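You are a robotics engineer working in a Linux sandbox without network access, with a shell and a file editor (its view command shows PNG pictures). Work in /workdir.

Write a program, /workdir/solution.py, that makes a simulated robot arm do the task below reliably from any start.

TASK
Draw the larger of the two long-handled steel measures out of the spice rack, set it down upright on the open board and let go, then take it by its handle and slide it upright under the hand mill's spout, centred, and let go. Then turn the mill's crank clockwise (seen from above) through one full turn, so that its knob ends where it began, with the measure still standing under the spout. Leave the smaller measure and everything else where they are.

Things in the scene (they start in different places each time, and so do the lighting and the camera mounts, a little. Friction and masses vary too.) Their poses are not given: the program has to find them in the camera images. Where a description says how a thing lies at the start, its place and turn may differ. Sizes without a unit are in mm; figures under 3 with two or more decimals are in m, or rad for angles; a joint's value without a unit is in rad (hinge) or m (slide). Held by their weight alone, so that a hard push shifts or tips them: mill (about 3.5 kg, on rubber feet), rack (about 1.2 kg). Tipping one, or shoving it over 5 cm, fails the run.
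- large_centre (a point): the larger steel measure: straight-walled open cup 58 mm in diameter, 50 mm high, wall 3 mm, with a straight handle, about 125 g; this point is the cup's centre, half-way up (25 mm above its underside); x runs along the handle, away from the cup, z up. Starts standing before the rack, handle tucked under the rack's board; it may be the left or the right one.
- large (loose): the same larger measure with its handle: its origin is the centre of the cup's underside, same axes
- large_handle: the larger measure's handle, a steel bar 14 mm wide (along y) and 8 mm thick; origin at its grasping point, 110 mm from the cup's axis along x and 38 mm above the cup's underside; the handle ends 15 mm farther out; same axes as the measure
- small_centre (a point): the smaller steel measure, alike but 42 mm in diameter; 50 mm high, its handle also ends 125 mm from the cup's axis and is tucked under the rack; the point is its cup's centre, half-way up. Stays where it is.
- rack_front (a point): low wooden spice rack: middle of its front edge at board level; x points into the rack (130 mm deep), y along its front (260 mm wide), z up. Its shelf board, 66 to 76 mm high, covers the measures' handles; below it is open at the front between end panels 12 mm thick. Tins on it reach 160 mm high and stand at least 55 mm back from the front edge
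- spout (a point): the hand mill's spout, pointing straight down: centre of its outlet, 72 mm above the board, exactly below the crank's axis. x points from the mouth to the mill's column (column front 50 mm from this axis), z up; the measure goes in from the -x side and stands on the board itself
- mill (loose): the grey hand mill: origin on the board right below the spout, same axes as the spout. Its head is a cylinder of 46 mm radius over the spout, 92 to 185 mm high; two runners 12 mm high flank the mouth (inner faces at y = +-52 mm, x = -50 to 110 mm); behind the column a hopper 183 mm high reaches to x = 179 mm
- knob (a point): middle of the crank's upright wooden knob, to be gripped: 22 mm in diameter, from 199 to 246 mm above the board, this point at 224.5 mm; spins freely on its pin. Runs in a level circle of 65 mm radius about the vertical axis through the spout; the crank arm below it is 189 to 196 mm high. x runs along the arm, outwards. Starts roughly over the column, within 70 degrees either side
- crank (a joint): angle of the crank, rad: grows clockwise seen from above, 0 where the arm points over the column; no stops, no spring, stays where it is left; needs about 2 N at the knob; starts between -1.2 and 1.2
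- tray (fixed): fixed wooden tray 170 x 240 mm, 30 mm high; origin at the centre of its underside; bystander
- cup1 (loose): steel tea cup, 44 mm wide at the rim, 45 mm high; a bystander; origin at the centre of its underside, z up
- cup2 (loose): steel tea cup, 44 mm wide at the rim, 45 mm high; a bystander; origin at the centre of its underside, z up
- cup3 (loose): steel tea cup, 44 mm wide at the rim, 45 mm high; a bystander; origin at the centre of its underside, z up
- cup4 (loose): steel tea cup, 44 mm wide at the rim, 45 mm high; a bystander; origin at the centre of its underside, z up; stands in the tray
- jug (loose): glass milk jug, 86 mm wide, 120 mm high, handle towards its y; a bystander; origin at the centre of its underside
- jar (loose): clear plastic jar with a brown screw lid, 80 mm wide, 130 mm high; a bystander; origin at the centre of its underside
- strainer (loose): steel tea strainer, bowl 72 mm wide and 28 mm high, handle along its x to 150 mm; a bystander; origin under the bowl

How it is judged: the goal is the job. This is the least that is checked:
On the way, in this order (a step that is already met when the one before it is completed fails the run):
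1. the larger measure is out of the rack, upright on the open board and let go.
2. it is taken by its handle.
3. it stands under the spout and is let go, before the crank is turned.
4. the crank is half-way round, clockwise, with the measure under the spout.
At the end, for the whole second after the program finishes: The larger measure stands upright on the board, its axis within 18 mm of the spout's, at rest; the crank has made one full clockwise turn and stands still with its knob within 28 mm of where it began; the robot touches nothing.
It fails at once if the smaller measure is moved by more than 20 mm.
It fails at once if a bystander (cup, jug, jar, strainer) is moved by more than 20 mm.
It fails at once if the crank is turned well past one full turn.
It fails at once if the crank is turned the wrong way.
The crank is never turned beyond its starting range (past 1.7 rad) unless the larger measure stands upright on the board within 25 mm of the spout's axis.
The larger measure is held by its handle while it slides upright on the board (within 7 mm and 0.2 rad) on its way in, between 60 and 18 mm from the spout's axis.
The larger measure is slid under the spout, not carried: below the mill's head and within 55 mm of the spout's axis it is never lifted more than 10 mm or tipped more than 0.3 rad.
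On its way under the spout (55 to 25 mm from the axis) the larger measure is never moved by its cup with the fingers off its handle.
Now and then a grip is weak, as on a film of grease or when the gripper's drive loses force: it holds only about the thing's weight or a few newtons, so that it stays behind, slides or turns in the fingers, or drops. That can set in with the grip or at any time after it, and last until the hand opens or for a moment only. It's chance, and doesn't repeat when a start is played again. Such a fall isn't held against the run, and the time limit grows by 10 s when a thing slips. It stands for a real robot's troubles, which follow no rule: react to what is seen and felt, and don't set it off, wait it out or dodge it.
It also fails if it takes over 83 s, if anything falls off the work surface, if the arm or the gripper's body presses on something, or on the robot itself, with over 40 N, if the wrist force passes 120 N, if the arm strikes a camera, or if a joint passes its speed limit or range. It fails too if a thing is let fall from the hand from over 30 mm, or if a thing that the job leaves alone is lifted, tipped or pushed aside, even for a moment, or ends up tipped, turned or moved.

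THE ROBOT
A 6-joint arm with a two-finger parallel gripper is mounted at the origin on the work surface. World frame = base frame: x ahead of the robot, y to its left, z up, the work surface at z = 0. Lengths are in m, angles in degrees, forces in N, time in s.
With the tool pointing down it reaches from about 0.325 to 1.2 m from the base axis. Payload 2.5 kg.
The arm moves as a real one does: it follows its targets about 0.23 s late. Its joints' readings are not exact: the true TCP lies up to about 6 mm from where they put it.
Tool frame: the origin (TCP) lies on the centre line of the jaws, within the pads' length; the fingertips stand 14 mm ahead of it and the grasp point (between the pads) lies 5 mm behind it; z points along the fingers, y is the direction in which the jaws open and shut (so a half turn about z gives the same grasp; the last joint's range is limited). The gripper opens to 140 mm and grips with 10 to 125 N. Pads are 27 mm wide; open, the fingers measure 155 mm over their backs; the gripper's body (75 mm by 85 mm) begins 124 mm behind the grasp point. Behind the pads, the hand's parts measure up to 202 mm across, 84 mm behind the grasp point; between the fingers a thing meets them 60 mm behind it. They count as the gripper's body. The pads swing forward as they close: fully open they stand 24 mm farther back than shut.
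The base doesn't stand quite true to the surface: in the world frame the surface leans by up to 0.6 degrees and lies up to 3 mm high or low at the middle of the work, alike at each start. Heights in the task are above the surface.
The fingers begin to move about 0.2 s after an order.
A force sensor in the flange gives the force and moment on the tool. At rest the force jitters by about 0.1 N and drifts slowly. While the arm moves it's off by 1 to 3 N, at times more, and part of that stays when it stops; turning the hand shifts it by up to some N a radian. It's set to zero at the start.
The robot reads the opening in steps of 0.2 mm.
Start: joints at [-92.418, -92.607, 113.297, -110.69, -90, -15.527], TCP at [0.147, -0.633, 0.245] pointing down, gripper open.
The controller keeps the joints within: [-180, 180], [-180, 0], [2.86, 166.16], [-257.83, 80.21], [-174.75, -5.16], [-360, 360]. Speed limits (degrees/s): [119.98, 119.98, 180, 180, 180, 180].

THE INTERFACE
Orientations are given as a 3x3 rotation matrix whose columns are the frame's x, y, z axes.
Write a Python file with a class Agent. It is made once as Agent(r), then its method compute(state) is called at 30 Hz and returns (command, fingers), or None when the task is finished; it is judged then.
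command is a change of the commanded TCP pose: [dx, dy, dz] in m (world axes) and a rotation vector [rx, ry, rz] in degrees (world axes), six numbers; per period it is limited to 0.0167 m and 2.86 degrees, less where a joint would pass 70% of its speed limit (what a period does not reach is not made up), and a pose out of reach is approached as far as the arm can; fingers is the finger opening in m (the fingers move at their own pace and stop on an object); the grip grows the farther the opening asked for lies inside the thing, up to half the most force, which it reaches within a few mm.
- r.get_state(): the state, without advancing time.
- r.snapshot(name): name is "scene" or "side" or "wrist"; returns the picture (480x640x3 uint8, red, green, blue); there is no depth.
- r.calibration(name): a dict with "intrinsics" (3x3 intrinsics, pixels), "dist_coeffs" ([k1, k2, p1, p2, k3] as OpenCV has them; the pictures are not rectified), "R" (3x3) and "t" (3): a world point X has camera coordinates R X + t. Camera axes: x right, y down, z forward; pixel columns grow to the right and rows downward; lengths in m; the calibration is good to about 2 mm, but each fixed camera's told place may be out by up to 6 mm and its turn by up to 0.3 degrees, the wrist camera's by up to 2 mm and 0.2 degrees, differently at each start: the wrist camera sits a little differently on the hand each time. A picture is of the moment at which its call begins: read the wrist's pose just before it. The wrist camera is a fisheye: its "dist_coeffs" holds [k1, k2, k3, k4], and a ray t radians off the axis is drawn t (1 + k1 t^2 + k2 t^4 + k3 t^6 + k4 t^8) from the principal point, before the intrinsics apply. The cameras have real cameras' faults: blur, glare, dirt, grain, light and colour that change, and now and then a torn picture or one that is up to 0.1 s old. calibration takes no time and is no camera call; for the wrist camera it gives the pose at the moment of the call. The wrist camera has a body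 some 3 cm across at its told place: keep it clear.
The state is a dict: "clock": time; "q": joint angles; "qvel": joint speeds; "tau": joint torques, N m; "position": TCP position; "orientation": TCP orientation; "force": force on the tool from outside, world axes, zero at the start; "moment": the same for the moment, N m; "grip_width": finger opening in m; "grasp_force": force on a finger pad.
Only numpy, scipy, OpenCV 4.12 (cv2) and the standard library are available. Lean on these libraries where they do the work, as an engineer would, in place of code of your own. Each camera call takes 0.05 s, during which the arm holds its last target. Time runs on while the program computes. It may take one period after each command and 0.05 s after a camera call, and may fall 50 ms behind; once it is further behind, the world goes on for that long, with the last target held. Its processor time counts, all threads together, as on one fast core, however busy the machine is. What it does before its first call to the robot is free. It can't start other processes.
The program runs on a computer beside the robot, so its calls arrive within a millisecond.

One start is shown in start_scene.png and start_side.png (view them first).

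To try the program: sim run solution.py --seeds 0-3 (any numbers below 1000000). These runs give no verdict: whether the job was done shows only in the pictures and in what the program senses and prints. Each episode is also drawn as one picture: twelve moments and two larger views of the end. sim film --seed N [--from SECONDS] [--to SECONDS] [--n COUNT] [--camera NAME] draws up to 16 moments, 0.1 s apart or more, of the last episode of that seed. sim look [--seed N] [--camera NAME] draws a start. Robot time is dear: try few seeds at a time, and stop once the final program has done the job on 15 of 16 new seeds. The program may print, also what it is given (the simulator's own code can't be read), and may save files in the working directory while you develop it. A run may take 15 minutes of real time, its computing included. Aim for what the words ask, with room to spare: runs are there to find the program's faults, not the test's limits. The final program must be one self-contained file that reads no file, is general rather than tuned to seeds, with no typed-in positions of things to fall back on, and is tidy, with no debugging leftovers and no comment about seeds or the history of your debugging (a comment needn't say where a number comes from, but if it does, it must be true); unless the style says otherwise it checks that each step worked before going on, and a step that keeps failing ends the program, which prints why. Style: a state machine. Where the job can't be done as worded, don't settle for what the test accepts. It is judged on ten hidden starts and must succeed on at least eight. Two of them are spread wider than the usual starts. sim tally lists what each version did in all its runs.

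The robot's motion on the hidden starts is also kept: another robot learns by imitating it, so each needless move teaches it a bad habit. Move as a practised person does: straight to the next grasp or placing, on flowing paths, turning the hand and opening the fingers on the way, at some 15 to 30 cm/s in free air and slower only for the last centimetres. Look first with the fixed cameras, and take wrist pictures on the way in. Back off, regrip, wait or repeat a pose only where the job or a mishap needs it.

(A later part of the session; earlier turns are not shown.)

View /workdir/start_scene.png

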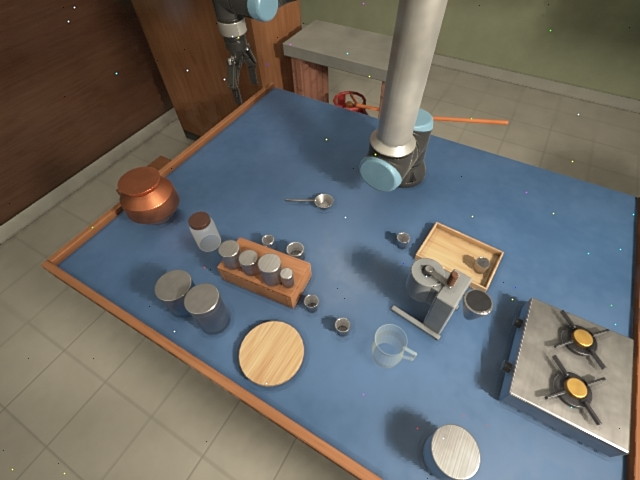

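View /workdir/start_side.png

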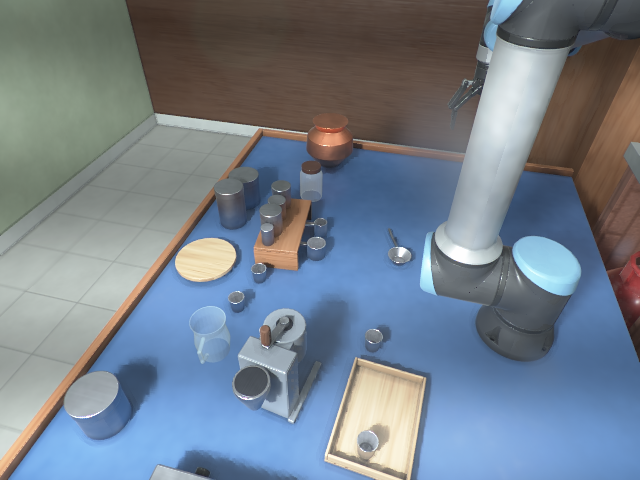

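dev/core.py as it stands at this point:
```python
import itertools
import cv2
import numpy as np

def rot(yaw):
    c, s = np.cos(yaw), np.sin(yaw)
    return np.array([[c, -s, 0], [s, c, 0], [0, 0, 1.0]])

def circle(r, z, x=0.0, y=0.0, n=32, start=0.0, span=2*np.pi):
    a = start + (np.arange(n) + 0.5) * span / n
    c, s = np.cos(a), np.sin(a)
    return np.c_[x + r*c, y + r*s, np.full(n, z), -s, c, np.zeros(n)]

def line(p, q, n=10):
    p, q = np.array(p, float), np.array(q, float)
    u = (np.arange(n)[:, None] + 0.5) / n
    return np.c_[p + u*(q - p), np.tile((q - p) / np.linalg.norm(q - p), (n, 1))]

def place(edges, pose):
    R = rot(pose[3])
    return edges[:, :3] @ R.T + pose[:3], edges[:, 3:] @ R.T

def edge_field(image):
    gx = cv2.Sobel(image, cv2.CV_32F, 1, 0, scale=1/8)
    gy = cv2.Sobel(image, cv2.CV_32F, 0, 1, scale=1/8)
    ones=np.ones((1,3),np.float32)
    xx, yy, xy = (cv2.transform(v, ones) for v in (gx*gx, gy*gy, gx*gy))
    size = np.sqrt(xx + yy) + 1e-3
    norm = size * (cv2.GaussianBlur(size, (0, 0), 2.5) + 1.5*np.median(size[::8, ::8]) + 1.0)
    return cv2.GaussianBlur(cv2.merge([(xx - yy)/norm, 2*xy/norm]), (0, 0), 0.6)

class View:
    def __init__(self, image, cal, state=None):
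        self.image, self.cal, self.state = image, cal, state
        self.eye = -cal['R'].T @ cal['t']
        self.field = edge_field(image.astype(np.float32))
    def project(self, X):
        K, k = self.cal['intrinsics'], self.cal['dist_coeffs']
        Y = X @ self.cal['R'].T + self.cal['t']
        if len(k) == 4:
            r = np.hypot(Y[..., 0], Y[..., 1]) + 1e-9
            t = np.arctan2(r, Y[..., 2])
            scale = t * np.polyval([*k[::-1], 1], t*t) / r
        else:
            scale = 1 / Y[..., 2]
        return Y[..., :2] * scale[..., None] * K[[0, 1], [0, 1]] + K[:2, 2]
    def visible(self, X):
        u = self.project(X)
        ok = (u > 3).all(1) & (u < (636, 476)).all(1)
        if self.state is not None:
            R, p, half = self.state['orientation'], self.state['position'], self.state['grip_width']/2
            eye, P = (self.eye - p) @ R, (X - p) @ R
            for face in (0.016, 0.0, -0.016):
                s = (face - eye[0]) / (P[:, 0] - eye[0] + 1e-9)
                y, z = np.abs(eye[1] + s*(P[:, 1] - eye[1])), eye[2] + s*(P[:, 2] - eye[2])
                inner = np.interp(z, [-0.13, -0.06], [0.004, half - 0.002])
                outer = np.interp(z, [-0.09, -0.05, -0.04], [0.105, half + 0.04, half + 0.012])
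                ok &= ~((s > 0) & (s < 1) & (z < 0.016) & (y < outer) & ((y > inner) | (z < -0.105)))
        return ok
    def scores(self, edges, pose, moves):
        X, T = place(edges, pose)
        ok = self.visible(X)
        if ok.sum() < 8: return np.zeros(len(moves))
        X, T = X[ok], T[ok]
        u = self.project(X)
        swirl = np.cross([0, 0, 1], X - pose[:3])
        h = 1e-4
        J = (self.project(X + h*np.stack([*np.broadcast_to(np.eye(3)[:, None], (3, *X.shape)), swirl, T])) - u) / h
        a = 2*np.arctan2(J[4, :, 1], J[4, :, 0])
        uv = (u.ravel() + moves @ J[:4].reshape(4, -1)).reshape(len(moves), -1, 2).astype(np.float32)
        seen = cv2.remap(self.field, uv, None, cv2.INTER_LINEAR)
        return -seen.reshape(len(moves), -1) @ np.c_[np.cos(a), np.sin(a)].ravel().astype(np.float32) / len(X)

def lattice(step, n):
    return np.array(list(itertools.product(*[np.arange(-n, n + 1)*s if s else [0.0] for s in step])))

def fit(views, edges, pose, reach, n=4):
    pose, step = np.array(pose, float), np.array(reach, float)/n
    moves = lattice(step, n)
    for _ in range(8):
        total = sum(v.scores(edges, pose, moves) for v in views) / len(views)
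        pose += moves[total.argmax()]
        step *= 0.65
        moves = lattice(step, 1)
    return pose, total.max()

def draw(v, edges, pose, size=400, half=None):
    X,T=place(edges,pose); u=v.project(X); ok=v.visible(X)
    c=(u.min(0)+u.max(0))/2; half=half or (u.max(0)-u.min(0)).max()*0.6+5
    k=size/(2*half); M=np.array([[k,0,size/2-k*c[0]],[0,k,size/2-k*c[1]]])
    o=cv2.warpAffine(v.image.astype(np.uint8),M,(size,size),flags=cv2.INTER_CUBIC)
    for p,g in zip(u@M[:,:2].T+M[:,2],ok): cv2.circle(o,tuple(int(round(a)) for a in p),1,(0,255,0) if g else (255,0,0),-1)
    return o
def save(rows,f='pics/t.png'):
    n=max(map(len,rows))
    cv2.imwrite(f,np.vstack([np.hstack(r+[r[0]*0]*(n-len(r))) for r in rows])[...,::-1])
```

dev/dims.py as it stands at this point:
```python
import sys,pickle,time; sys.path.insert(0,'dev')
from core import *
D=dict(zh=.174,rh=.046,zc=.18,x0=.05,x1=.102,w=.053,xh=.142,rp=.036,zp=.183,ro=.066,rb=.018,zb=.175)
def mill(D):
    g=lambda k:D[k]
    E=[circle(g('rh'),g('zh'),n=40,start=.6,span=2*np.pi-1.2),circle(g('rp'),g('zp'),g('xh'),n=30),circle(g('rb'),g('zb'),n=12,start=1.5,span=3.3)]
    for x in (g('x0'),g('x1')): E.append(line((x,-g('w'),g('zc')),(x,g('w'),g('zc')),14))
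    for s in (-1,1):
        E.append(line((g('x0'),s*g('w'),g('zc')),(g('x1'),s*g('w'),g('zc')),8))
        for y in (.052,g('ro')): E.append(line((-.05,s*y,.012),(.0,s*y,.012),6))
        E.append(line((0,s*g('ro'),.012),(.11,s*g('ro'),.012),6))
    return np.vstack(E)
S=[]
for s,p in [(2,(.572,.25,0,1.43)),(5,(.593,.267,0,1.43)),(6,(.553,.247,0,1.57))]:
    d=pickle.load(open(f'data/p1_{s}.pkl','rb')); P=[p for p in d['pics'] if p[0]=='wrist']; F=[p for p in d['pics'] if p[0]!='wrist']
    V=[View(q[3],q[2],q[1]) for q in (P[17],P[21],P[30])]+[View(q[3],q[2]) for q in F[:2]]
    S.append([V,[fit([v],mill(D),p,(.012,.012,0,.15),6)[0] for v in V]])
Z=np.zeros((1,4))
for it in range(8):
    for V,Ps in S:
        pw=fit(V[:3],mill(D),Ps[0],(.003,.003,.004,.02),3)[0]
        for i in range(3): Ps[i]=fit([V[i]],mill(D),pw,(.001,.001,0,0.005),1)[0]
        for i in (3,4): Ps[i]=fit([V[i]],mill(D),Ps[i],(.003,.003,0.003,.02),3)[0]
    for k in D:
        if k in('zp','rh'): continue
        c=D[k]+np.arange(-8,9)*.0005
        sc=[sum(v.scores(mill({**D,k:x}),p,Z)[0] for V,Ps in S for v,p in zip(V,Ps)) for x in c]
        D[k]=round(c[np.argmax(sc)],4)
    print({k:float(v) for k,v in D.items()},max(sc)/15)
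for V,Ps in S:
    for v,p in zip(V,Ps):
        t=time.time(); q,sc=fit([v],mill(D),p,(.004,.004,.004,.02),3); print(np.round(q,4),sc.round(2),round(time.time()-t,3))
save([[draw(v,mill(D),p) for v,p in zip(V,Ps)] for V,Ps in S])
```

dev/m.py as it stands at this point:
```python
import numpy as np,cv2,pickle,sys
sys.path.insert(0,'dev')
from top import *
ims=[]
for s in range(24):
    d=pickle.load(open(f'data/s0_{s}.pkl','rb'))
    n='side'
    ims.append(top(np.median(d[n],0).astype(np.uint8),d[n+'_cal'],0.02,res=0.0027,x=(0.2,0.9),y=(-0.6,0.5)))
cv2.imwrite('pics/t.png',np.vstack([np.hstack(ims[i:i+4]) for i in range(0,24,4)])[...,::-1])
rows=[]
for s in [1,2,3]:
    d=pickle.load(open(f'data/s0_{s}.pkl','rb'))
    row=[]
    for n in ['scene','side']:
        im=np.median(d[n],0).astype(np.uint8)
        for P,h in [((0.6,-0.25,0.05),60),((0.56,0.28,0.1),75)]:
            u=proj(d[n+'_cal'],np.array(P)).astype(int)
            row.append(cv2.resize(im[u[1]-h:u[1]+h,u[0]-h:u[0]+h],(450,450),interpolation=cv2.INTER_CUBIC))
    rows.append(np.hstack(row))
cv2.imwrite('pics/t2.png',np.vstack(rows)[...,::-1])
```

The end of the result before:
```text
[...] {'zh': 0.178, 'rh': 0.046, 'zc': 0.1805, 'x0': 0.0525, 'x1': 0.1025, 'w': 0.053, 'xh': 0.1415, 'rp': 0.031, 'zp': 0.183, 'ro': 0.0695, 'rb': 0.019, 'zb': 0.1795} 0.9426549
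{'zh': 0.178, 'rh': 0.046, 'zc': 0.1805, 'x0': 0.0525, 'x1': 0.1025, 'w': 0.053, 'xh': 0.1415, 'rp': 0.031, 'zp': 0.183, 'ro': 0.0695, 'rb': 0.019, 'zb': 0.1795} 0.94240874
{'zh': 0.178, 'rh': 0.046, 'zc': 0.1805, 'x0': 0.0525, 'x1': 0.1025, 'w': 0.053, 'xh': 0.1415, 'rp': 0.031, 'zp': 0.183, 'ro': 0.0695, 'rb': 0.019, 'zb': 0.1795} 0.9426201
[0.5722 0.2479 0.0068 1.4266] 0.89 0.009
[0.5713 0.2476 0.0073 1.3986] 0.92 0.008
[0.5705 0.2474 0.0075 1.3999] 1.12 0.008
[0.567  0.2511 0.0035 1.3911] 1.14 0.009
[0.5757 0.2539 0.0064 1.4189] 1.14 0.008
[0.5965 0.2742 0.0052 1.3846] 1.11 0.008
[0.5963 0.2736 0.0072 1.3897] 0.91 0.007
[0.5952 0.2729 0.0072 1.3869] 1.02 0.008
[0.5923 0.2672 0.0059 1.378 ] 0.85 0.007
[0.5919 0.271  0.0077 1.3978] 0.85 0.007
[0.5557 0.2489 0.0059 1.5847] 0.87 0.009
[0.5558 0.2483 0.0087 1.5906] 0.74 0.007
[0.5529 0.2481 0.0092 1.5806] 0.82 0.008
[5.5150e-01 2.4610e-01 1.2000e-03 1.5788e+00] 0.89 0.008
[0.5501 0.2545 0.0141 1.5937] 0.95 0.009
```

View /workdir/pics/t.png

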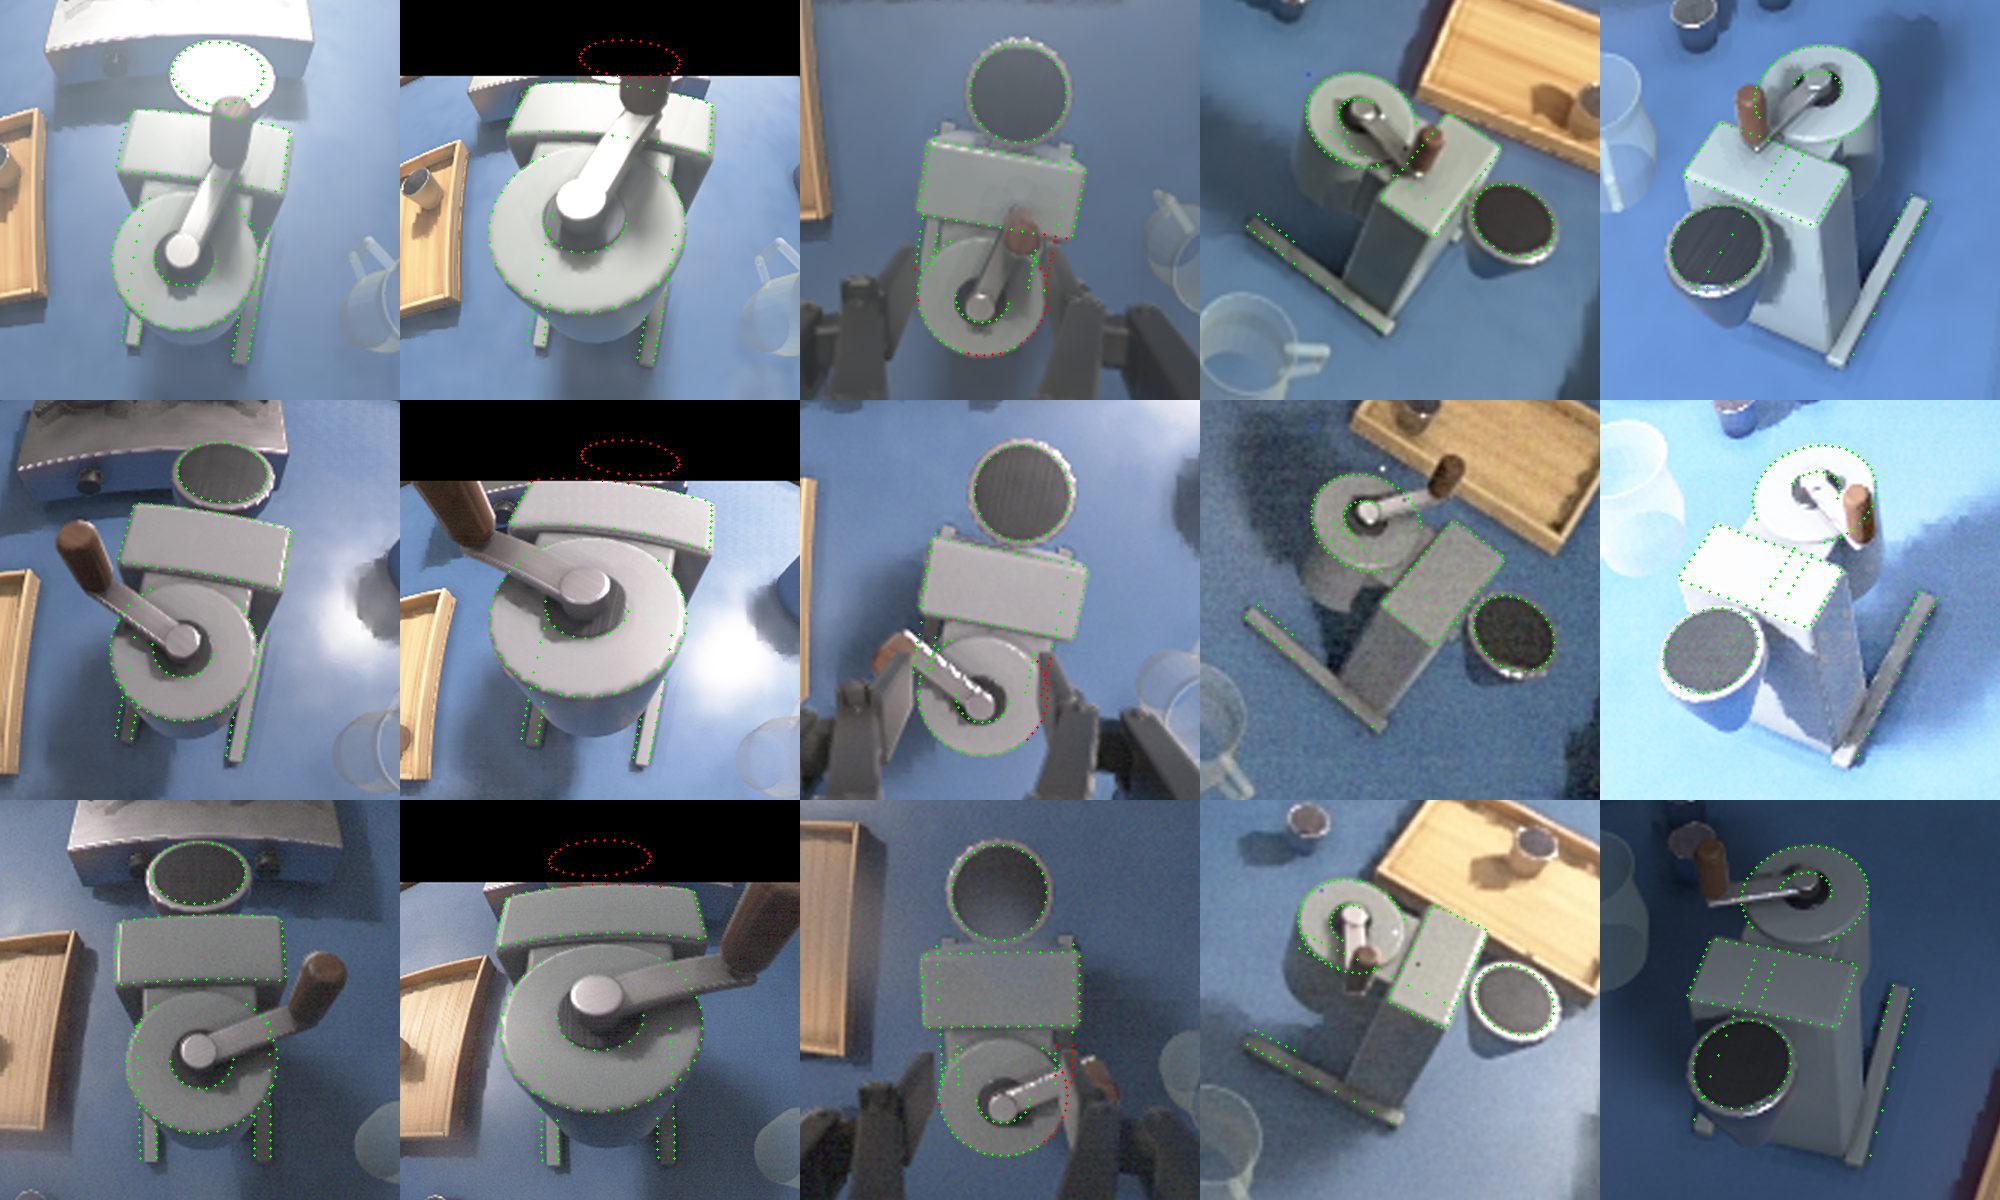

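```bash
cd /workdir; python3 - <<'E'
s=open('dev/core.py').read()
s=s.replace("-s, c, np.zeros(n)]","-s, c, np.zeros((n, 2))]")
s=s.replace("def line(p, q, n=10):","def line(p, q, n=10, aside=0.0):").replace("(n, 1))]","(n, 1)), np.full(n, aside)]")
s=s.replace('''def place(edges, pose):
    R = rot(pose[3])
    return edges[:, :3] @ R.T + pose[:3], edges[:, 3:] @ R.T''','''def post(r,z0,z1,x=0.,n=6):
    return np.vstack([line((x,0,z0),(x,0,z1),n,s*r) for s in (-1,1)])

def place(edges, pose, eye):
    R = rot(pose[3])
    X, T = edges[:, :3] @ R.T + pose[:3], edges[:, 3:6] @ R.T
    side = np.cross(T, X - eye)
    return X + edges[:, 6:] * side / (np.linalg.norm(side, axis=1, keepdims=True) + 1e-9), T''')
s=s.replace("place(edges, pose)\n","place(edges, pose, self.eye)\n").replace("place(edges,pose);","place(edges,pose,v.eye);")
open('dev/core.py','w').write(s)
E
cat > dev/dims.py <<'E'
import sys,pickle,time; sys.path.insert(0,'dev')
from core import *
D=dict(zh=.185,rh=.046,zc=.186,x0=.052,x1=.102,w=.053,xh=.142,rp=.036,zp=.183,ri=.031,zi=.185,ro=.065,rb=.019,zb=.185,rc=.01,za=.202)
C=dict(aw=.009,az=.196,kr=.011,kt=.009,kz=.245)
def mill(D):
    g=lambda k:D[k]
    E=[circle(g('rh'),g('zh'),n=40,start=.6,span=2*np.pi-1.2),circle(g('rp'),g('zp'),g('xh'),n=20),circle(g('ri'),g('zi'),g('xh'),n=20),circle(g('rb'),g('zb'),n=12,start=1.5,span=3.3),circle(g('rc'),g('za'),n=12)]
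    for x in (g('x0'),g('x1')): E.append(line((x,-g('w'),g('zc')),(x,g('w'),g('zc')),14))
    for s in (-1,1):
        E.append(line((g('x0'),s*g('w'),g('zc')),(g('x1'),s*g('w'),g('zc')),8))
        for y in (.052,g('ro')): E.append(line((-.05,s*y,.012),(-.01,s*y,.012),4))
    return np.vstack(E)
def crank(C):
    return np.vstack([line((.015,s*C['aw'],C['az']),(.055,s*C['aw'],C['az']),8) for s in (-1,1)]+[post(C['kr'],.203,.24,.065,10),circle(C['kt'],C['kz'],.065,n=12)])
S=[]
for s,p in [(2,(.572,.248,0,1.40)),(5,(.596,.273,0,1.39)),(6,(.555,.248,0,1.58))]:
    d=pickle.load(open(f'data/p1_{s}.pkl','rb')); P=[p for p in d['pics'] if p[0]=='wrist']; F=[p for p in d['pics'] if p[0]!='wrist']
    V=[View(q[3],q[2],q[1]) for q in (P[17],P[21],P[30])]+[View(q[3],q[2]) for q in F[:2]]
    S.append([V,[fit([v],mill(D),p,(.009,.009,0.004,.05),4)[0] for v in V]])
Z=np.zeros((1,4))
for it in range(6):
    for V,Ps in S:
        pw=fit(V[:3],mill(D),Ps[0],(.003,.003,.004,.02),3)[0]
        for i in range(3): Ps[i]=fit([V[i]],mill(D),pw,(.001,.001,0,0.005),1)[0]
        for i in (3,4): Ps[i]=fit([V[i]],mill(D),Ps[i],(.003,.003,0.003,.02),3)[0]
    for k in D:
        if k in('zh','rh'): continue
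        c=D[k]+np.arange(-4,5)*.0005
        sc=[sum(v.scores(mill({**D,k:x}),p,Z)[0] for V,Ps in S for v,p in zip(V,Ps)) for x in c]
        D[k]=round(c[np.argmax(sc)],4)
print({k:float(v) for k,v in D.items()},max(sc)/15)
def ang(v,p,C):
    a=np.arange(-1.4,1.4,.01); sc=[v.scores(crank(C),p+[0,0,0,x],Z)[0] for x in a]; return p+[0,0,0,a[np.argmax(sc)]],max(sc)
for it in range(3):
    A=[[ang(v,p,C)[0] for v,p in zip(V,Ps)] for V,Ps in S]
    for k in C:
        c=C[k]+np.arange(-4,5)*.0005
        sc=[sum(v.scores(crank({**C,k:x}),p,Z)[0] for (V,_),Ps in zip(S,A) for v,p in zip(V[:3],Ps)) for x in c]
        C[k]=round(c[np.argmax(sc)],4)
print(C)
for V,Ps in S:
    for v,p in zip(V,Ps):
        q,sc=fit([v],mill(D),p,(.004,.004,.004,.02),3); a,s2=ang(v,q,C); print(np.round(q,4),sc.round(2),a[3].round(3),s2.round(2))
save([[draw(v,mill(D),p) for v,p in zip(V,Ps)] for V,Ps in S]+[[draw(v,crank(C),p) for v,p in zip(V,Ps)] for (V,_),Ps in zip(S,A)][:2])
E
python3 dev/dims.py
```

View /workdir/pics/t.png

```text
{'zh': 0.185, 'rh': 0.046, 'zc': 0.186, 'x0': 0.053, 'x1': 0.103, 'w': 0.053, 'xh': 0.142, 'rp': 0.031, 'zp': 0.1865, 'ri': 0.031, 'zi': 0.1865, 'ro': 0.0655, 'rb': 0.019, 'zb': 0.186, 'rc': 0.0105, 'za': 0.1995} 1.0400765
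{'aw': np.float64(0.0085), 'az': np.float64(0.196), 'kr': np.float64(0.011), 'kt': np.float64(0.0105), 'kz': np.float64(0.2455)}
[5.7180e-01 2.4750e-01 1.0000e-03 1.4312e+00] 0.88 1.161 1.2
[5.7120e-01 2.4770e-01 7.0000e-04 1.4059e+00] 1.09 1.156 0.78
[5.7020e-01 2.4670e-01 1.0000e-03 1.3971e+00] 1.24 1.177 0.54
[ 0.5626  0.2511 -0.009   1.3995] 1.22 1.109 0.87
[ 0.5771  0.2492 -0.0061  1.4063] 1.24 1.196 0.82
[5.9630e-01 2.7340e-01 8.0000e-04 1.3829e+00] 1.15 2.483 1.23
[5.959e-01 2.737e-01 6.000e-04 1.397e+00] 0.99 2.467 0.95
[0.5946 0.2726 0.0015 1.3841] 1.12 2.454 0.85
[ 0.5907  0.2668 -0.0036  1.3917] 0.92 2.492 0.91
[ 0.5931  0.268  -0.0019  1.3913] 0.94 2.501 0.71
[0.5555 0.2482 0.0016 1.5842] 0.97 0.394 1.0
[0.5554 0.2479 0.0029 1.5864] 0.91 0.406 0.76
[0.553  0.2477 0.0029 1.5825] 0.92 0.373 0.88
[ 0.5476  0.2456 -0.0109  1.5831] 1.0 0.403 0.49
[5.5170e-01 2.4950e-01 1.5000e-03 1.5869e+00] 1.09 0.387 0.88
```

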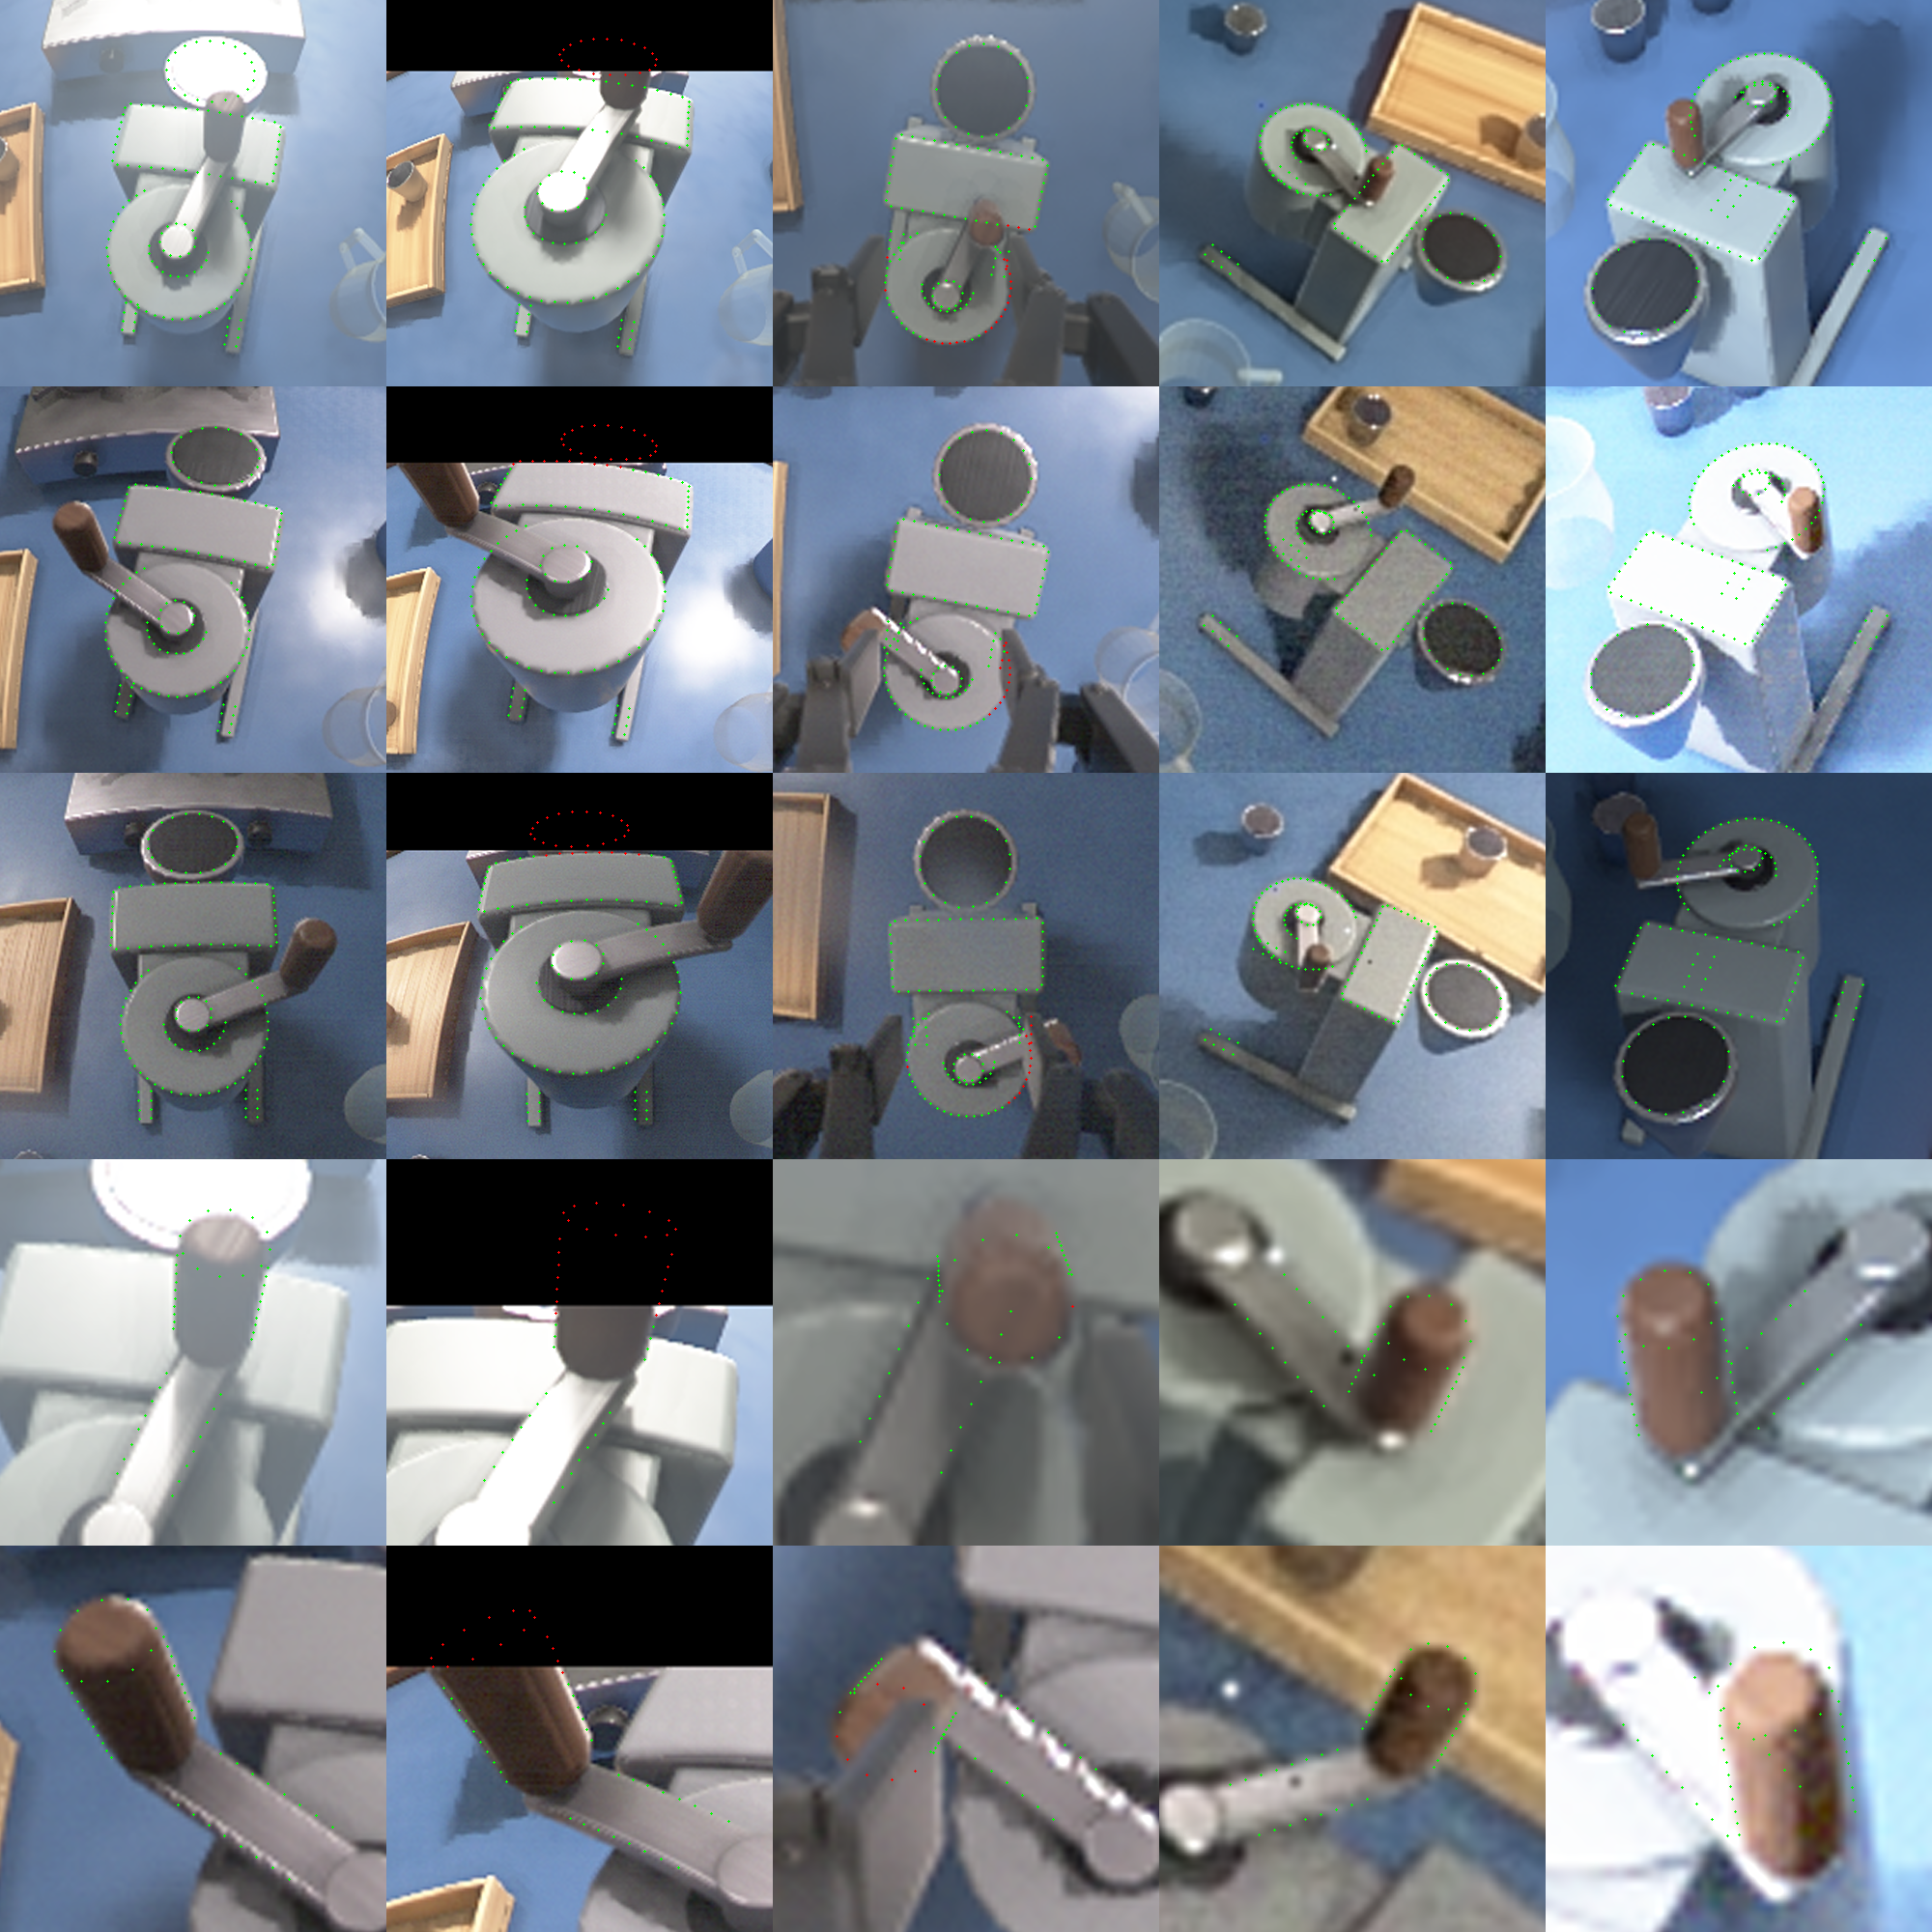

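```bash
cd /workdir; cat > dev/sv.py <<'E'
import sys,pickle,time; sys.path.insert(0,'dev')
from core import *
from scipy import ndimage
def rectangle(x0,x1,w,z,n):
    c=[(x0,-w,z),(x0,w,z),(x1,w,z),(x1,-w,z)]
    return np.vstack([line(c[i],c[(i+1)%4],n[i]) for i in range(4) if n[i]])
MILL=np.vstack([circle(.046,.185,n=40,start=.6,span=2*np.pi-1.2),circle(.031,.1865,.142,n=28),circle(.019,.186,n=12,start=1.5,span=3.3),circle(.0105,.1995,n=12),rectangle(.053,.103,.053,.186,(14,8,14,8))]+[line((-.05,y,.012),(-.01,y,.012),4) for y in (-.065,-.052,.052,.065)])
RACK=rectangle(0,.13,.13,.076,(40,14,0,14))
def measure(r,end=.125):
    return np.vstack([circle(r,.05,n=24),circle(r-.003,.05,n=24)]+[line((r+.003,y,.042),(end,y,.042),int((end-r)/.004)) for y in (-.007,.007)])
RES=.0025
GX,GY=np.arange(.2,.95,RES),np.arange(-.7,.7,RES)
def ring_maps(views,r,z):
    X=np.stack(np.broadcast_arrays(GX[None],GY[:,None],z),-1)
    g=np.arange(-24,25)*RES; a=2*np.arctan2(g[:,None],g[None])
    out=[]
    for v in views:
        f=edge_field(cv2.remap(v.image.astype(np.float32),v.project(X).astype(np.float32),None,cv2.INTER_LINEAR,borderMode=cv2.BORDER_REPLICATE))
        w=np.exp(-.5*((np.hypot(g[:,None],g[None])-r)/.0015)**2); w/=w.sum()
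        s=cv2.filter2D(f[...,0],-1,w*np.cos(a))+cv2.filter2D(f[...,1],-1,w*np.sin(a))
        out.append(cv2.GaussianBlur(cv2.dilate(s,np.ones((3,3))),(0,0),1))
    return np.array(out)
def peaks(S,k):
    i,j=np.nonzero(S==ndimage.maximum_filter(S,15)); o=np.argsort(-S[i,j])[:k]
    return i[o],j[o]
if __name__=='__main__':
  for s in range(24):
    d=pickle.load(open(f'data/s0_{s}.pkl','rb'))
    V=[View(np.median(d[n],0),d[n+'_cal']) for n in ['scene','side']]
    out=''; t=time.time()
    for name,r,z,k in [('head',.046,.185,2),('hop',.031,.1865,2),('L',.0275,.05,2),('S',.02,.047,7),('str',.035,.028,2),('jar',.035,.13,4)]:
        M=ring_maps(V,r,z); 
        out+=f'\n   {name} '+' '.join('(%.3f %.3f|%.2f %.2f)'%(GX[j],GY[i],*M[:,i,j]) for i,j in zip(*peaks(M.sum(0),k)))
    print(s,round(time.time()-t,2),out)
E
python3 dev/sv.py
```

```text
0 0.39 
   head (0.510 0.247|0.68 1.10) (0.823 0.502|0.15 1.41)
   hop (0.540 0.387|0.95 1.39) (0.520 0.237|0.51 0.75)
   L (0.538 -0.283|0.57 0.68) (0.328 0.377|0.38 0.83)
   S (0.323 0.382|0.79 0.99) (0.778 0.092|0.82 0.96) (0.715 0.062|0.70 0.97) (0.423 0.140|0.44 0.95) (0.633 -0.173|1.23 0.12) (0.715 -0.225|0.05 1.10) (0.543 -0.175|0.53 0.61)
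   str (0.365 -0.268|0.46 0.88) (0.433 0.397|1.05 0.15)
   jar (0.663 -0.198|1.12 0.20) (0.565 -0.533|0.74 0.45) (0.558 0.360|-0.01 1.18) (0.500 0.392|0.96 0.16)
1 0.37 
   head (0.828 0.500|0.13 1.71) (0.580 0.322|0.71 0.98)
   hop (0.560 0.462|1.07 1.10) (0.700 -0.190|1.41 0.14)
   L (0.540 -0.205|0.89 0.81) (0.643 -0.343|1.13 0.10)
   S (0.710 0.100|0.87 1.06) (0.705 0.025|0.86 1.06) (0.355 0.420|0.88 0.99) (0.415 0.130|0.76 1.06) (0.643 -0.203|1.31 0.05) (0.548 -0.320|0.51 0.59) (0.718 -0.265|0.15 0.94)
   str (0.370 -0.235|0.61 0.85) (0.633 -0.435|1.14 0.30)
   jar (0.545 -0.493|0.80 0.64) (0.673 -0.223|1.26 0.05) (0.575 0.435|-0.10 1.20) (0.683 -0.365|0.81 0.28)
2 0.37 
   head (0.573 0.252|0.99 1.06) (0.838 0.507|-0.02 1.42)
   hop (0.595 0.392|1.30 1.29) (0.705 -0.225|1.51 -0.01)
   L (0.550 -0.338|0.82 0.61) (0.640 -0.383|1.16 0.17)
   S (0.345 0.435|1.04 0.87) (0.763 0.087|0.79 0.97) (0.373 0.115|0.68 1.00) (0.710 0.020|0.79 0.88) (0.655 -0.243|1.44 0.01) (0.560 -0.228|0.72 0.58) (0.368 0.392|0.86 0.19)
   str (0.365 -0.303|0.77 0.96) (0.630 -0.328|1.34 0.06)
   jar (0.568 -0.488|0.96 0.61) (0.560 0.395|1.17 0.28) (0.680 -0.260|1.24 0.13) (0.618 0.365|-0.04 1.22)
3 0.36 
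   head (0.560 0.187|0.98 1.15) (0.905 0.457|1.54 0.08)
   hop (0.578 0.330|1.23 1.27) (0.550 0.177|0.64 0.77)
   L (0.540 -0.235|0.87 0.68) (0.310 0.297|0.44 0.83)
   S (0.315 0.305|1.06 1.19) (0.753 0.087|0.94 0.94) (0.733 0.030|0.92 0.81) (0.355 0.132|0.60 0.95) (0.525 -0.133|0.78 0.71) (0.618 -0.100|1.24 0.14) (0.705 -0.170|0.19 0.94)
   str (0.328 -0.213|0.82 0.79) (0.478 0.335|1.28 0.02)
   jar (0.545 0.330|1.08 0.32) (0.633 -0.538|0.84 0.41) (0.653 -0.130|1.08 0.15) (0.755 0.282|0.60 0.56)
4 0.36 
   head (0.593 0.222|1.04 0.80) (0.898 0.460|1.65 -0.09)
   hop (0.625 0.360|1.31 1.06) (0.708 -0.223|1.07 -0.02)
   L (0.538 -0.115|0.75 0.67) (0.278 0.295|0.48 0.56)
   S (0.273 0.300|1.08 0.71) (0.758 0.072|0.98 0.57) (0.368 0.177|0.74 0.79) (0.860 0.170|0.89 0.43) (0.555 -0.225|0.61 0.52) (0.620 -0.090|1.07 0.02) (0.878 0.130|0.88 0.11)
   str (0.635 -0.325|1.14 0.12) (0.535 0.365|1.25 -0.03)
   jar (0.593 0.362|1.14 0.18) (0.563 -0.488|0.94 0.23) (0.658 -0.120|0.98 0.12) (0.650 0.335|0.07 0.98)
5 0.35 
   head (0.593 0.267|0.82 0.86) (0.830 0.502|0.09 1.26)
   hop (0.618 0.407|1.17 1.41) (0.583 0.257|0.56 0.61)
   L (0.555 -0.148|0.55 1.07) (0.765 0.077|0.60 0.42)
   S (0.348 0.252|0.68 1.04) (0.760 0.075|0.70 0.92) (0.708 0.017|0.59 0.99) (0.403 0.075|0.53 0.91) (0.535 -0.255|0.47 0.84) (0.738 -0.228|0.02 1.09) (0.563 -0.140|0.45 0.49)
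   str (0.328 -0.260|0.41 1.00) (0.528 0.427|1.12 0.05)
   jar (0.615 -0.448|0.74 0.80) (0.640 0.380|-0.08 1.30) (0.698 -0.210|0.05 0.95) (0.588 0.415|0.98 0.01)
6 0.37 
   head (0.553 0.247|0.90 0.98) (0.903 0.457|1.49 0.01)
   hop (0.550 0.390|1.15 1.36) (0.685 -0.170|1.22 -0.08)
   L (0.530 -0.200|0.83 0.86) (0.638 -0.320|1.00 0.09)
   S (0.278 0.365|0.58 1.16) (0.373 0.150|0.74 0.99) (0.750 0.050|0.87 0.79) (0.715 0.112|0.71 0.58) (0.625 -0.178|1.20 0.06) (0.543 -0.303|0.63 0.58) (0.703 -0.240|0.19 0.94)
   str (0.393 -0.193|0.93 1.03) (0.453 0.402|1.23 0.20)
   jar (0.513 0.392|1.17 0.15) (0.660 -0.203|1.07 0.24) (0.618 -0.453|0.67 0.54) (0.760 0.225|0.59 0.55)
7 0.37 
   head (0.583 0.257|1.04 1.08) (0.828 0.502|0.17 1.53)
   hop (0.598 0.400|1.25 1.35) (0.688 -0.135|1.41 0.00)
   L (0.543 -0.165|0.73 0.73) (0.640 -0.280|1.06 0.12)
   S (0.320 0.315|1.09 0.90) (0.745 0.070|0.86 0.95) (0.713 0.005|0.87 0.94) (0.383 0.075|0.60 0.93) (0.625 -0.138|1.22 0.24) (0.553 -0.273|0.69 0.67) (0.715 -0.198|0.07 1.02)
   str (0.375 -0.240|0.69 0.84) (0.635 -0.373|1.21 0.12)
   jar (0.653 -0.478|0.83 0.65) (0.563 0.402|1.13 0.19) (0.790 0.255|0.59 0.59) (0.663 -0.165|1.18 -0.01)
8 0.33 
   head (0.500 0.245|0.80 0.90) (0.830 0.492|0.02 1.56)
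   hop (0.493 0.385|1.06 1.17) (0.690 -0.213|1.43 -0.09)
   L (0.535 -0.213|0.85 0.87) (0.615 -0.370|1.05 0.19)
   S (0.300 0.375|0.73 0.95) (0.763 0.042|0.81 0.86) (0.638 -0.228|1.47 0.13) (0.743 0.117|0.90 0.69) (0.373 0.112|0.46 0.96) (0.515 -0.315|0.69 0.44) (0.713 -0.293|0.05 1.04)
   str (0.338 -0.255|0.78 0.95) (0.378 0.402|1.52 0.03)
   jar (0.660 -0.248|1.33 0.10) (0.573 -0.530|0.92 0.45) (0.460 0.390|1.25 -0.00) (0.498 0.352|-0.16 1.23)
9 0.36 
   head (0.593 0.255|1.08 0.78) (0.900 0.460|1.60 0.16)
   hop (0.575 0.395|1.26 1.32) (0.608 0.250|0.53 0.73)
   L (0.555 -0.198|0.75 0.87) (0.623 -0.343|0.59 0.55)
   S (0.413 0.095|0.73 1.04) (0.745 0.112|0.70 0.97) (0.570 -0.098|0.77 0.88) (0.325 0.442|0.71 0.91) (0.740 0.037|0.73 0.80) (0.675 -0.120|1.37 0.09) (0.755 -0.165|-0.07 1.22)
   str (0.375 -0.208|0.69 0.85) (0.645 -0.198|1.18 0.15)
   jar (0.575 -0.433|0.93 0.68) (0.540 0.397|1.11 0.20) (0.593 0.367|-0.09 1.28) (0.690 -0.145|1.22 -0.05)
10 0.35 
   head (0.545 0.220|0.92 1.12) (0.830 0.507|0.26 1.44)
   hop (0.575 0.355|1.20 0.97) (0.693 -0.143|1.25 -0.01)
   L (0.538 -0.255|0.68 0.58) (0.635 -0.293|1.01 0.18)
   S (0.713 0.072|0.90 0.75) (0.723 -0.003|0.92 0.68) (0.638 -0.150|1.32 0.15) (0.363 0.090|0.54 0.86) (0.543 -0.148|0.62 0.57) (0.710 -0.203|0.19 0.92) (0.265 0.500|0.86 0.10)
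   str (0.368 -0.265|0.81 0.63) (0.618 -0.233|1.15 0.04)
   jar (0.663 -0.175|1.13 0.27) (0.583 -0.530|0.90 0.37) (0.543 0.357|1.10 0.07) (0.673 -0.320|0.48 0.67)
11 0.32 
   head (0.525 0.205|0.76 1.08) (0.838 0.500|-0.10 1.47)
   hop (0.555 0.342|1.25 1.23) (0.698 -0.240|1.25 0.06)
   L (0.575 -0.388|0.63 0.73) (0.620 -0.030|0.61 0.59)
   S (0.628 -0.033|0.85 0.97) (0.273 0.345|0.90 0.91) (0.718 0.040|0.81 0.88) (0.555 -0.283|0.72 0.81) (0.415 0.060|0.62 0.88) (0.635 -0.260|1.29 0.11) (0.723 -0.315|0.12 1.16)
   str (0.360 -0.308|0.78 1.03) (0.655 -0.498|1.10 0.32)
   jar (0.573 -0.485|0.93 0.62) (0.520 0.345|1.16 0.22) (0.575 0.315|0.06 1.21) (0.673 -0.278|1.16 -0.06)
12 0.32 
   head (0.573 0.297|1.04 1.00) (0.830 0.507|0.14 1.61)
   hop (0.595 0.437|1.25 1.31) (0.680 -0.088|1.40 -0.10)
   L (0.548 -0.230|0.95 0.93) (0.738 0.145|0.79 0.41)
   S (0.535 -0.125|0.84 1.09) (0.730 0.142|0.91 0.94) (0.768 0.057|0.88 0.87) (0.350 0.422|0.69 0.92) (0.618 -0.083|1.31 0.21) (0.405 0.177|0.71 0.67) (0.700 -0.143|0.13 1.21)
   str (0.390 -0.253|0.94 1.10) (0.635 -0.315|1.38 0.14)
   jar (0.640 -0.510|0.92 0.45) (0.655 -0.113|1.34 0.02) (0.615 0.415|-0.17 1.30) (0.680 -0.185|0.67 0.44)
13 0.34 
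   head (0.630 0.325|1.08 1.12) (0.903 0.457|1.67 0.07)
   hop (0.640 0.467|1.25 1.39) (0.725 -0.088|1.50 0.00)
   L (0.595 -0.228|0.96 0.88) (0.688 -0.223|1.14 0.07)
   S (0.608 0.095|0.94 0.95) (0.695 0.105|0.88 0.94) (0.583 -0.125|0.88 0.93) (0.345 0.380|0.89 0.90) (0.373 0.102|0.71 0.98) (0.665 -0.083|1.45 0.16) (0.748 -0.143|0.17 1.23)
   str (0.315 -0.225|0.87 0.97) (0.685 -0.318|1.41 0.18)
   jar (0.590 -0.488|0.94 0.68) (0.703 -0.113|1.34 0.16) (0.610 0.480|1.23 0.07) (0.665 0.445|-0.12 1.29)
14 0.35 
   head (0.588 0.202|0.86 0.89) (0.830 0.502|0.08 1.37)
   hop (0.593 0.345|1.06 1.28) (0.600 0.192|0.46 0.73)
   L (0.560 -0.265|0.62 0.62) (0.358 0.342|0.32 0.78)
   S (0.363 0.340|0.77 1.17) (0.393 0.112|0.59 1.01) (0.755 0.050|0.69 0.91) (0.798 0.125|0.78 0.81) (0.560 -0.155|0.61 0.66) (0.743 -0.215|0.08 1.13) (0.658 -0.145|0.79 0.12)
   str (0.355 -0.260|0.54 0.79) (0.495 0.355|1.07 0.08)
   jar (0.640 -0.488|0.63 0.58) (0.613 0.310|-0.06 1.26) (0.560 0.347|0.99 0.21) (0.738 0.192|0.40 0.69)
15 0.35 
   head (0.533 0.262|0.90 0.91) (0.825 0.505|0.15 1.63)
   hop (0.570 0.400|1.12 1.40) (0.690 -0.120|1.33 -0.13)
   L (0.538 -0.240|0.76 0.86) (0.733 0.007|0.70 0.48)
   S (0.713 0.120|0.82 1.05) (0.725 0.002|0.85 0.98) (0.315 0.450|0.54 1.15) (0.343 0.090|0.62 0.98) (0.540 -0.128|0.76 0.82) (0.713 -0.178|0.13 1.25) (0.635 -0.118|1.15 0.20)
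   str (0.360 -0.228|0.86 1.09) (0.618 -0.350|1.21 0.12)
   jar (0.528 -0.505|0.85 0.80) (0.663 -0.148|1.17 0.03) (0.588 0.372|-0.11 1.31) (0.540 0.402|1.20 -0.03)
16 0.34 
   head (0.603 0.240|0.83 0.75) (0.838 0.495|-0.03 1.51)
   hop (0.630 0.377|1.16 1.25) (0.648 -0.173|0.16 0.99)
   L (0.318 0.320|0.68 0.73) (0.508 -0.283|0.34 0.94)
   S (0.418 0.147|0.71 0.92) (0.318 0.312|0.43 1.18) (0.740 0.070|0.51 0.86) (0.798 0.137|0.73 0.46) (0.705 -0.268|-0.04 1.12) (0.528 -0.190|0.18 0.80) (0.625 -0.188|0.78 0.15)
   str (0.538 0.397|1.30 0.06) (0.348 -0.298|0.15 0.91)
   jar (0.608 -0.468|0.80 0.68) (0.598 0.387|1.25 0.05) (0.650 0.340|-0.06 1.30) (0.770 0.232|0.58 0.44)
17 0.36 
   head (0.548 0.220|1.02 0.91) (0.905 0.455|1.41 0.02)
   hop (0.548 0.362|0.98 1.01) (0.688 -0.210|1.42 -0.03)
   L (0.640 -0.363|1.11 0.14) (0.548 -0.345|0.75 0.45)
   S (0.303 0.375|1.23 0.79) (0.770 0.110|0.92 0.67) (0.625 -0.220|1.44 0.12) (0.745 -0.035|0.92 0.56) (0.400 0.115|0.62 0.66) (0.530 -0.245|0.73 0.47) (0.458 0.207|1.02 0.15)
   str (0.630 -0.458|1.24 0.20) (0.610 -0.305|1.29 0.00)
   jar (0.663 -0.243|1.20 0.18) (0.685 -0.525|0.74 0.33) (0.513 0.370|1.00 0.04) (0.795 0.252|0.66 0.31)
18 0.34 
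   head (0.528 0.215|0.75 0.87) (0.830 0.507|0.15 1.33)
   hop (0.558 0.352|1.21 1.22) (0.525 0.200|0.70 0.57)
   L (0.538 -0.188|0.73 1.08) (0.723 0.007|0.62 0.35)
   S (0.370 0.280|0.80 1.00) (0.715 0.002|0.76 1.01) (0.750 0.105|0.72 0.98) (0.715 -0.240|0.11 1.33) (0.543 -0.295|0.61 0.78) (0.423 0.140|0.22 0.91) (0.638 -0.185|0.94 0.14)
   str (0.328 -0.250|0.66 1.00) (0.458 0.357|1.13 0.09)
   jar (0.553 -0.515|0.83 0.71) (0.570 0.325|-0.05 1.25) (0.675 -0.353|0.53 0.61) (0.523 0.355|1.09 0.04)
19 0.33 
   head (0.565 0.335|0.75 0.90) (0.900 0.460|1.70 -0.23)
   hop (0.585 0.477|0.95 1.23) (0.678 -0.180|0.27 1.05)
   L (0.553 -0.195|0.72 0.74) (0.350 0.375|0.54 0.82)
   S (0.718 0.060|0.88 0.87) (0.395 0.160|0.75 0.96) (0.343 0.370|1.15 0.54) (0.780 0.067|0.83 0.75) (0.638 -0.208|1.27 0.11) (0.733 -0.273|0.00 1.22) (0.538 -0.308|0.69 0.42)
   str (0.355 -0.248|0.75 0.83) (0.613 -0.293|1.16 0.08)
   jar (0.600 -0.463|0.96 0.62) (0.545 0.490|1.15 0.12) (0.608 0.455|0.02 1.24) (0.668 -0.230|0.99 0.12)
20 0.35 
   head (0.535 0.297|0.86 1.15) (0.905 0.452|1.52 0.22)
   hop (0.513 0.437|1.16 1.38) (0.663 -0.190|1.39 0.05)
   L (0.515 -0.213|0.81 0.91) (0.610 -0.338|1.15 0.24)
   S (0.305 0.287|0.87 0.96) (0.700 0.052|0.87 0.93) (0.390 0.112|0.65 1.03) (0.748 -0.003|0.80 0.79) (0.603 -0.195|1.31 0.09) (0.520 -0.328|0.69 0.63) (0.690 -0.260|0.17 1.07)
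   str (0.358 -0.203|0.84 0.93) (0.600 -0.433|1.32 0.09)
   jar (0.548 -0.470|0.91 0.76) (0.635 -0.220|1.27 0.15) (0.528 0.410|-0.07 1.27) (0.750 0.215|0.53 0.56)
21 0.34 
   head (0.573 0.280|1.02 0.80) (0.900 0.457|1.67 0.09)
   hop (0.608 0.417|1.11 1.01) (0.693 -0.175|1.03 -0.01)
   L (0.560 -0.310|0.59 0.38) (0.655 -0.320|0.91 0.01)
   S (0.325 0.322|1.08 0.80) (0.718 0.042|0.84 0.64) (0.770 0.110|0.81 0.40) (0.545 -0.213|0.61 0.48) (0.355 0.127|0.65 0.37) (0.628 -0.180|0.96 0.02) (0.795 0.082|0.65 0.12)
   str (0.523 0.440|1.15 -0.02) (0.358 -0.213|0.66 0.47)
   jar (0.643 -0.465|0.81 0.21) (0.580 0.427|1.11 -0.09) (0.665 -0.205|0.91 0.10) (0.875 0.475|0.59 0.29)
22 0.35 
   head (0.578 0.262|0.93 1.07) (0.828 0.500|-0.02 1.71)
   hop (0.568 0.402|1.12 1.32) (0.720 -0.185|1.46 -0.04)
   L (0.553 -0.288|0.91 0.76) (0.658 -0.338|1.10 0.19)
   S (0.355 0.127|0.81 1.04) (0.265 0.412|0.83 1.00) (0.743 0.010|0.92 0.87) (0.680 -0.198|1.48 0.08) (0.710 0.137|0.66 0.81) (0.575 -0.175|0.75 0.68) (0.295 0.407|0.38 0.71)
   str (0.340 -0.273|0.82 1.01) (0.625 -0.430|1.27 0.09)
   jar (0.618 -0.458|0.78 0.74) (0.528 0.407|1.16 0.17) (0.693 -0.220|1.25 0.08) (0.785 0.220|0.61 0.65)
23 0.34 
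   head (0.565 0.207|0.89 1.10) (0.825 0.500|0.12 1.52)
   hop (0.595 0.345|1.21 1.35) (0.718 -0.205|1.34 0.04)
   L (0.570 -0.233|0.85 0.79) (0.675 -0.363|1.02 0.09)
   S (0.333 0.450|1.11 0.88) (0.790 0.110|0.93 0.91) (0.718 0.045|0.92 0.89) (0.368 0.090|0.71 0.94) (0.663 -0.220|1.36 0.08) (0.578 -0.345|0.65 0.68) (0.745 -0.280|0.13 0.99)
   str (0.375 -0.298|0.92 0.82) (0.665 -0.455|1.05 0.12)
   jar (0.560 -0.505|0.88 0.60) (0.563 0.350|1.19 0.12) (0.695 -0.240|1.12 0.16) (0.750 0.260|0.53 0.53)
```

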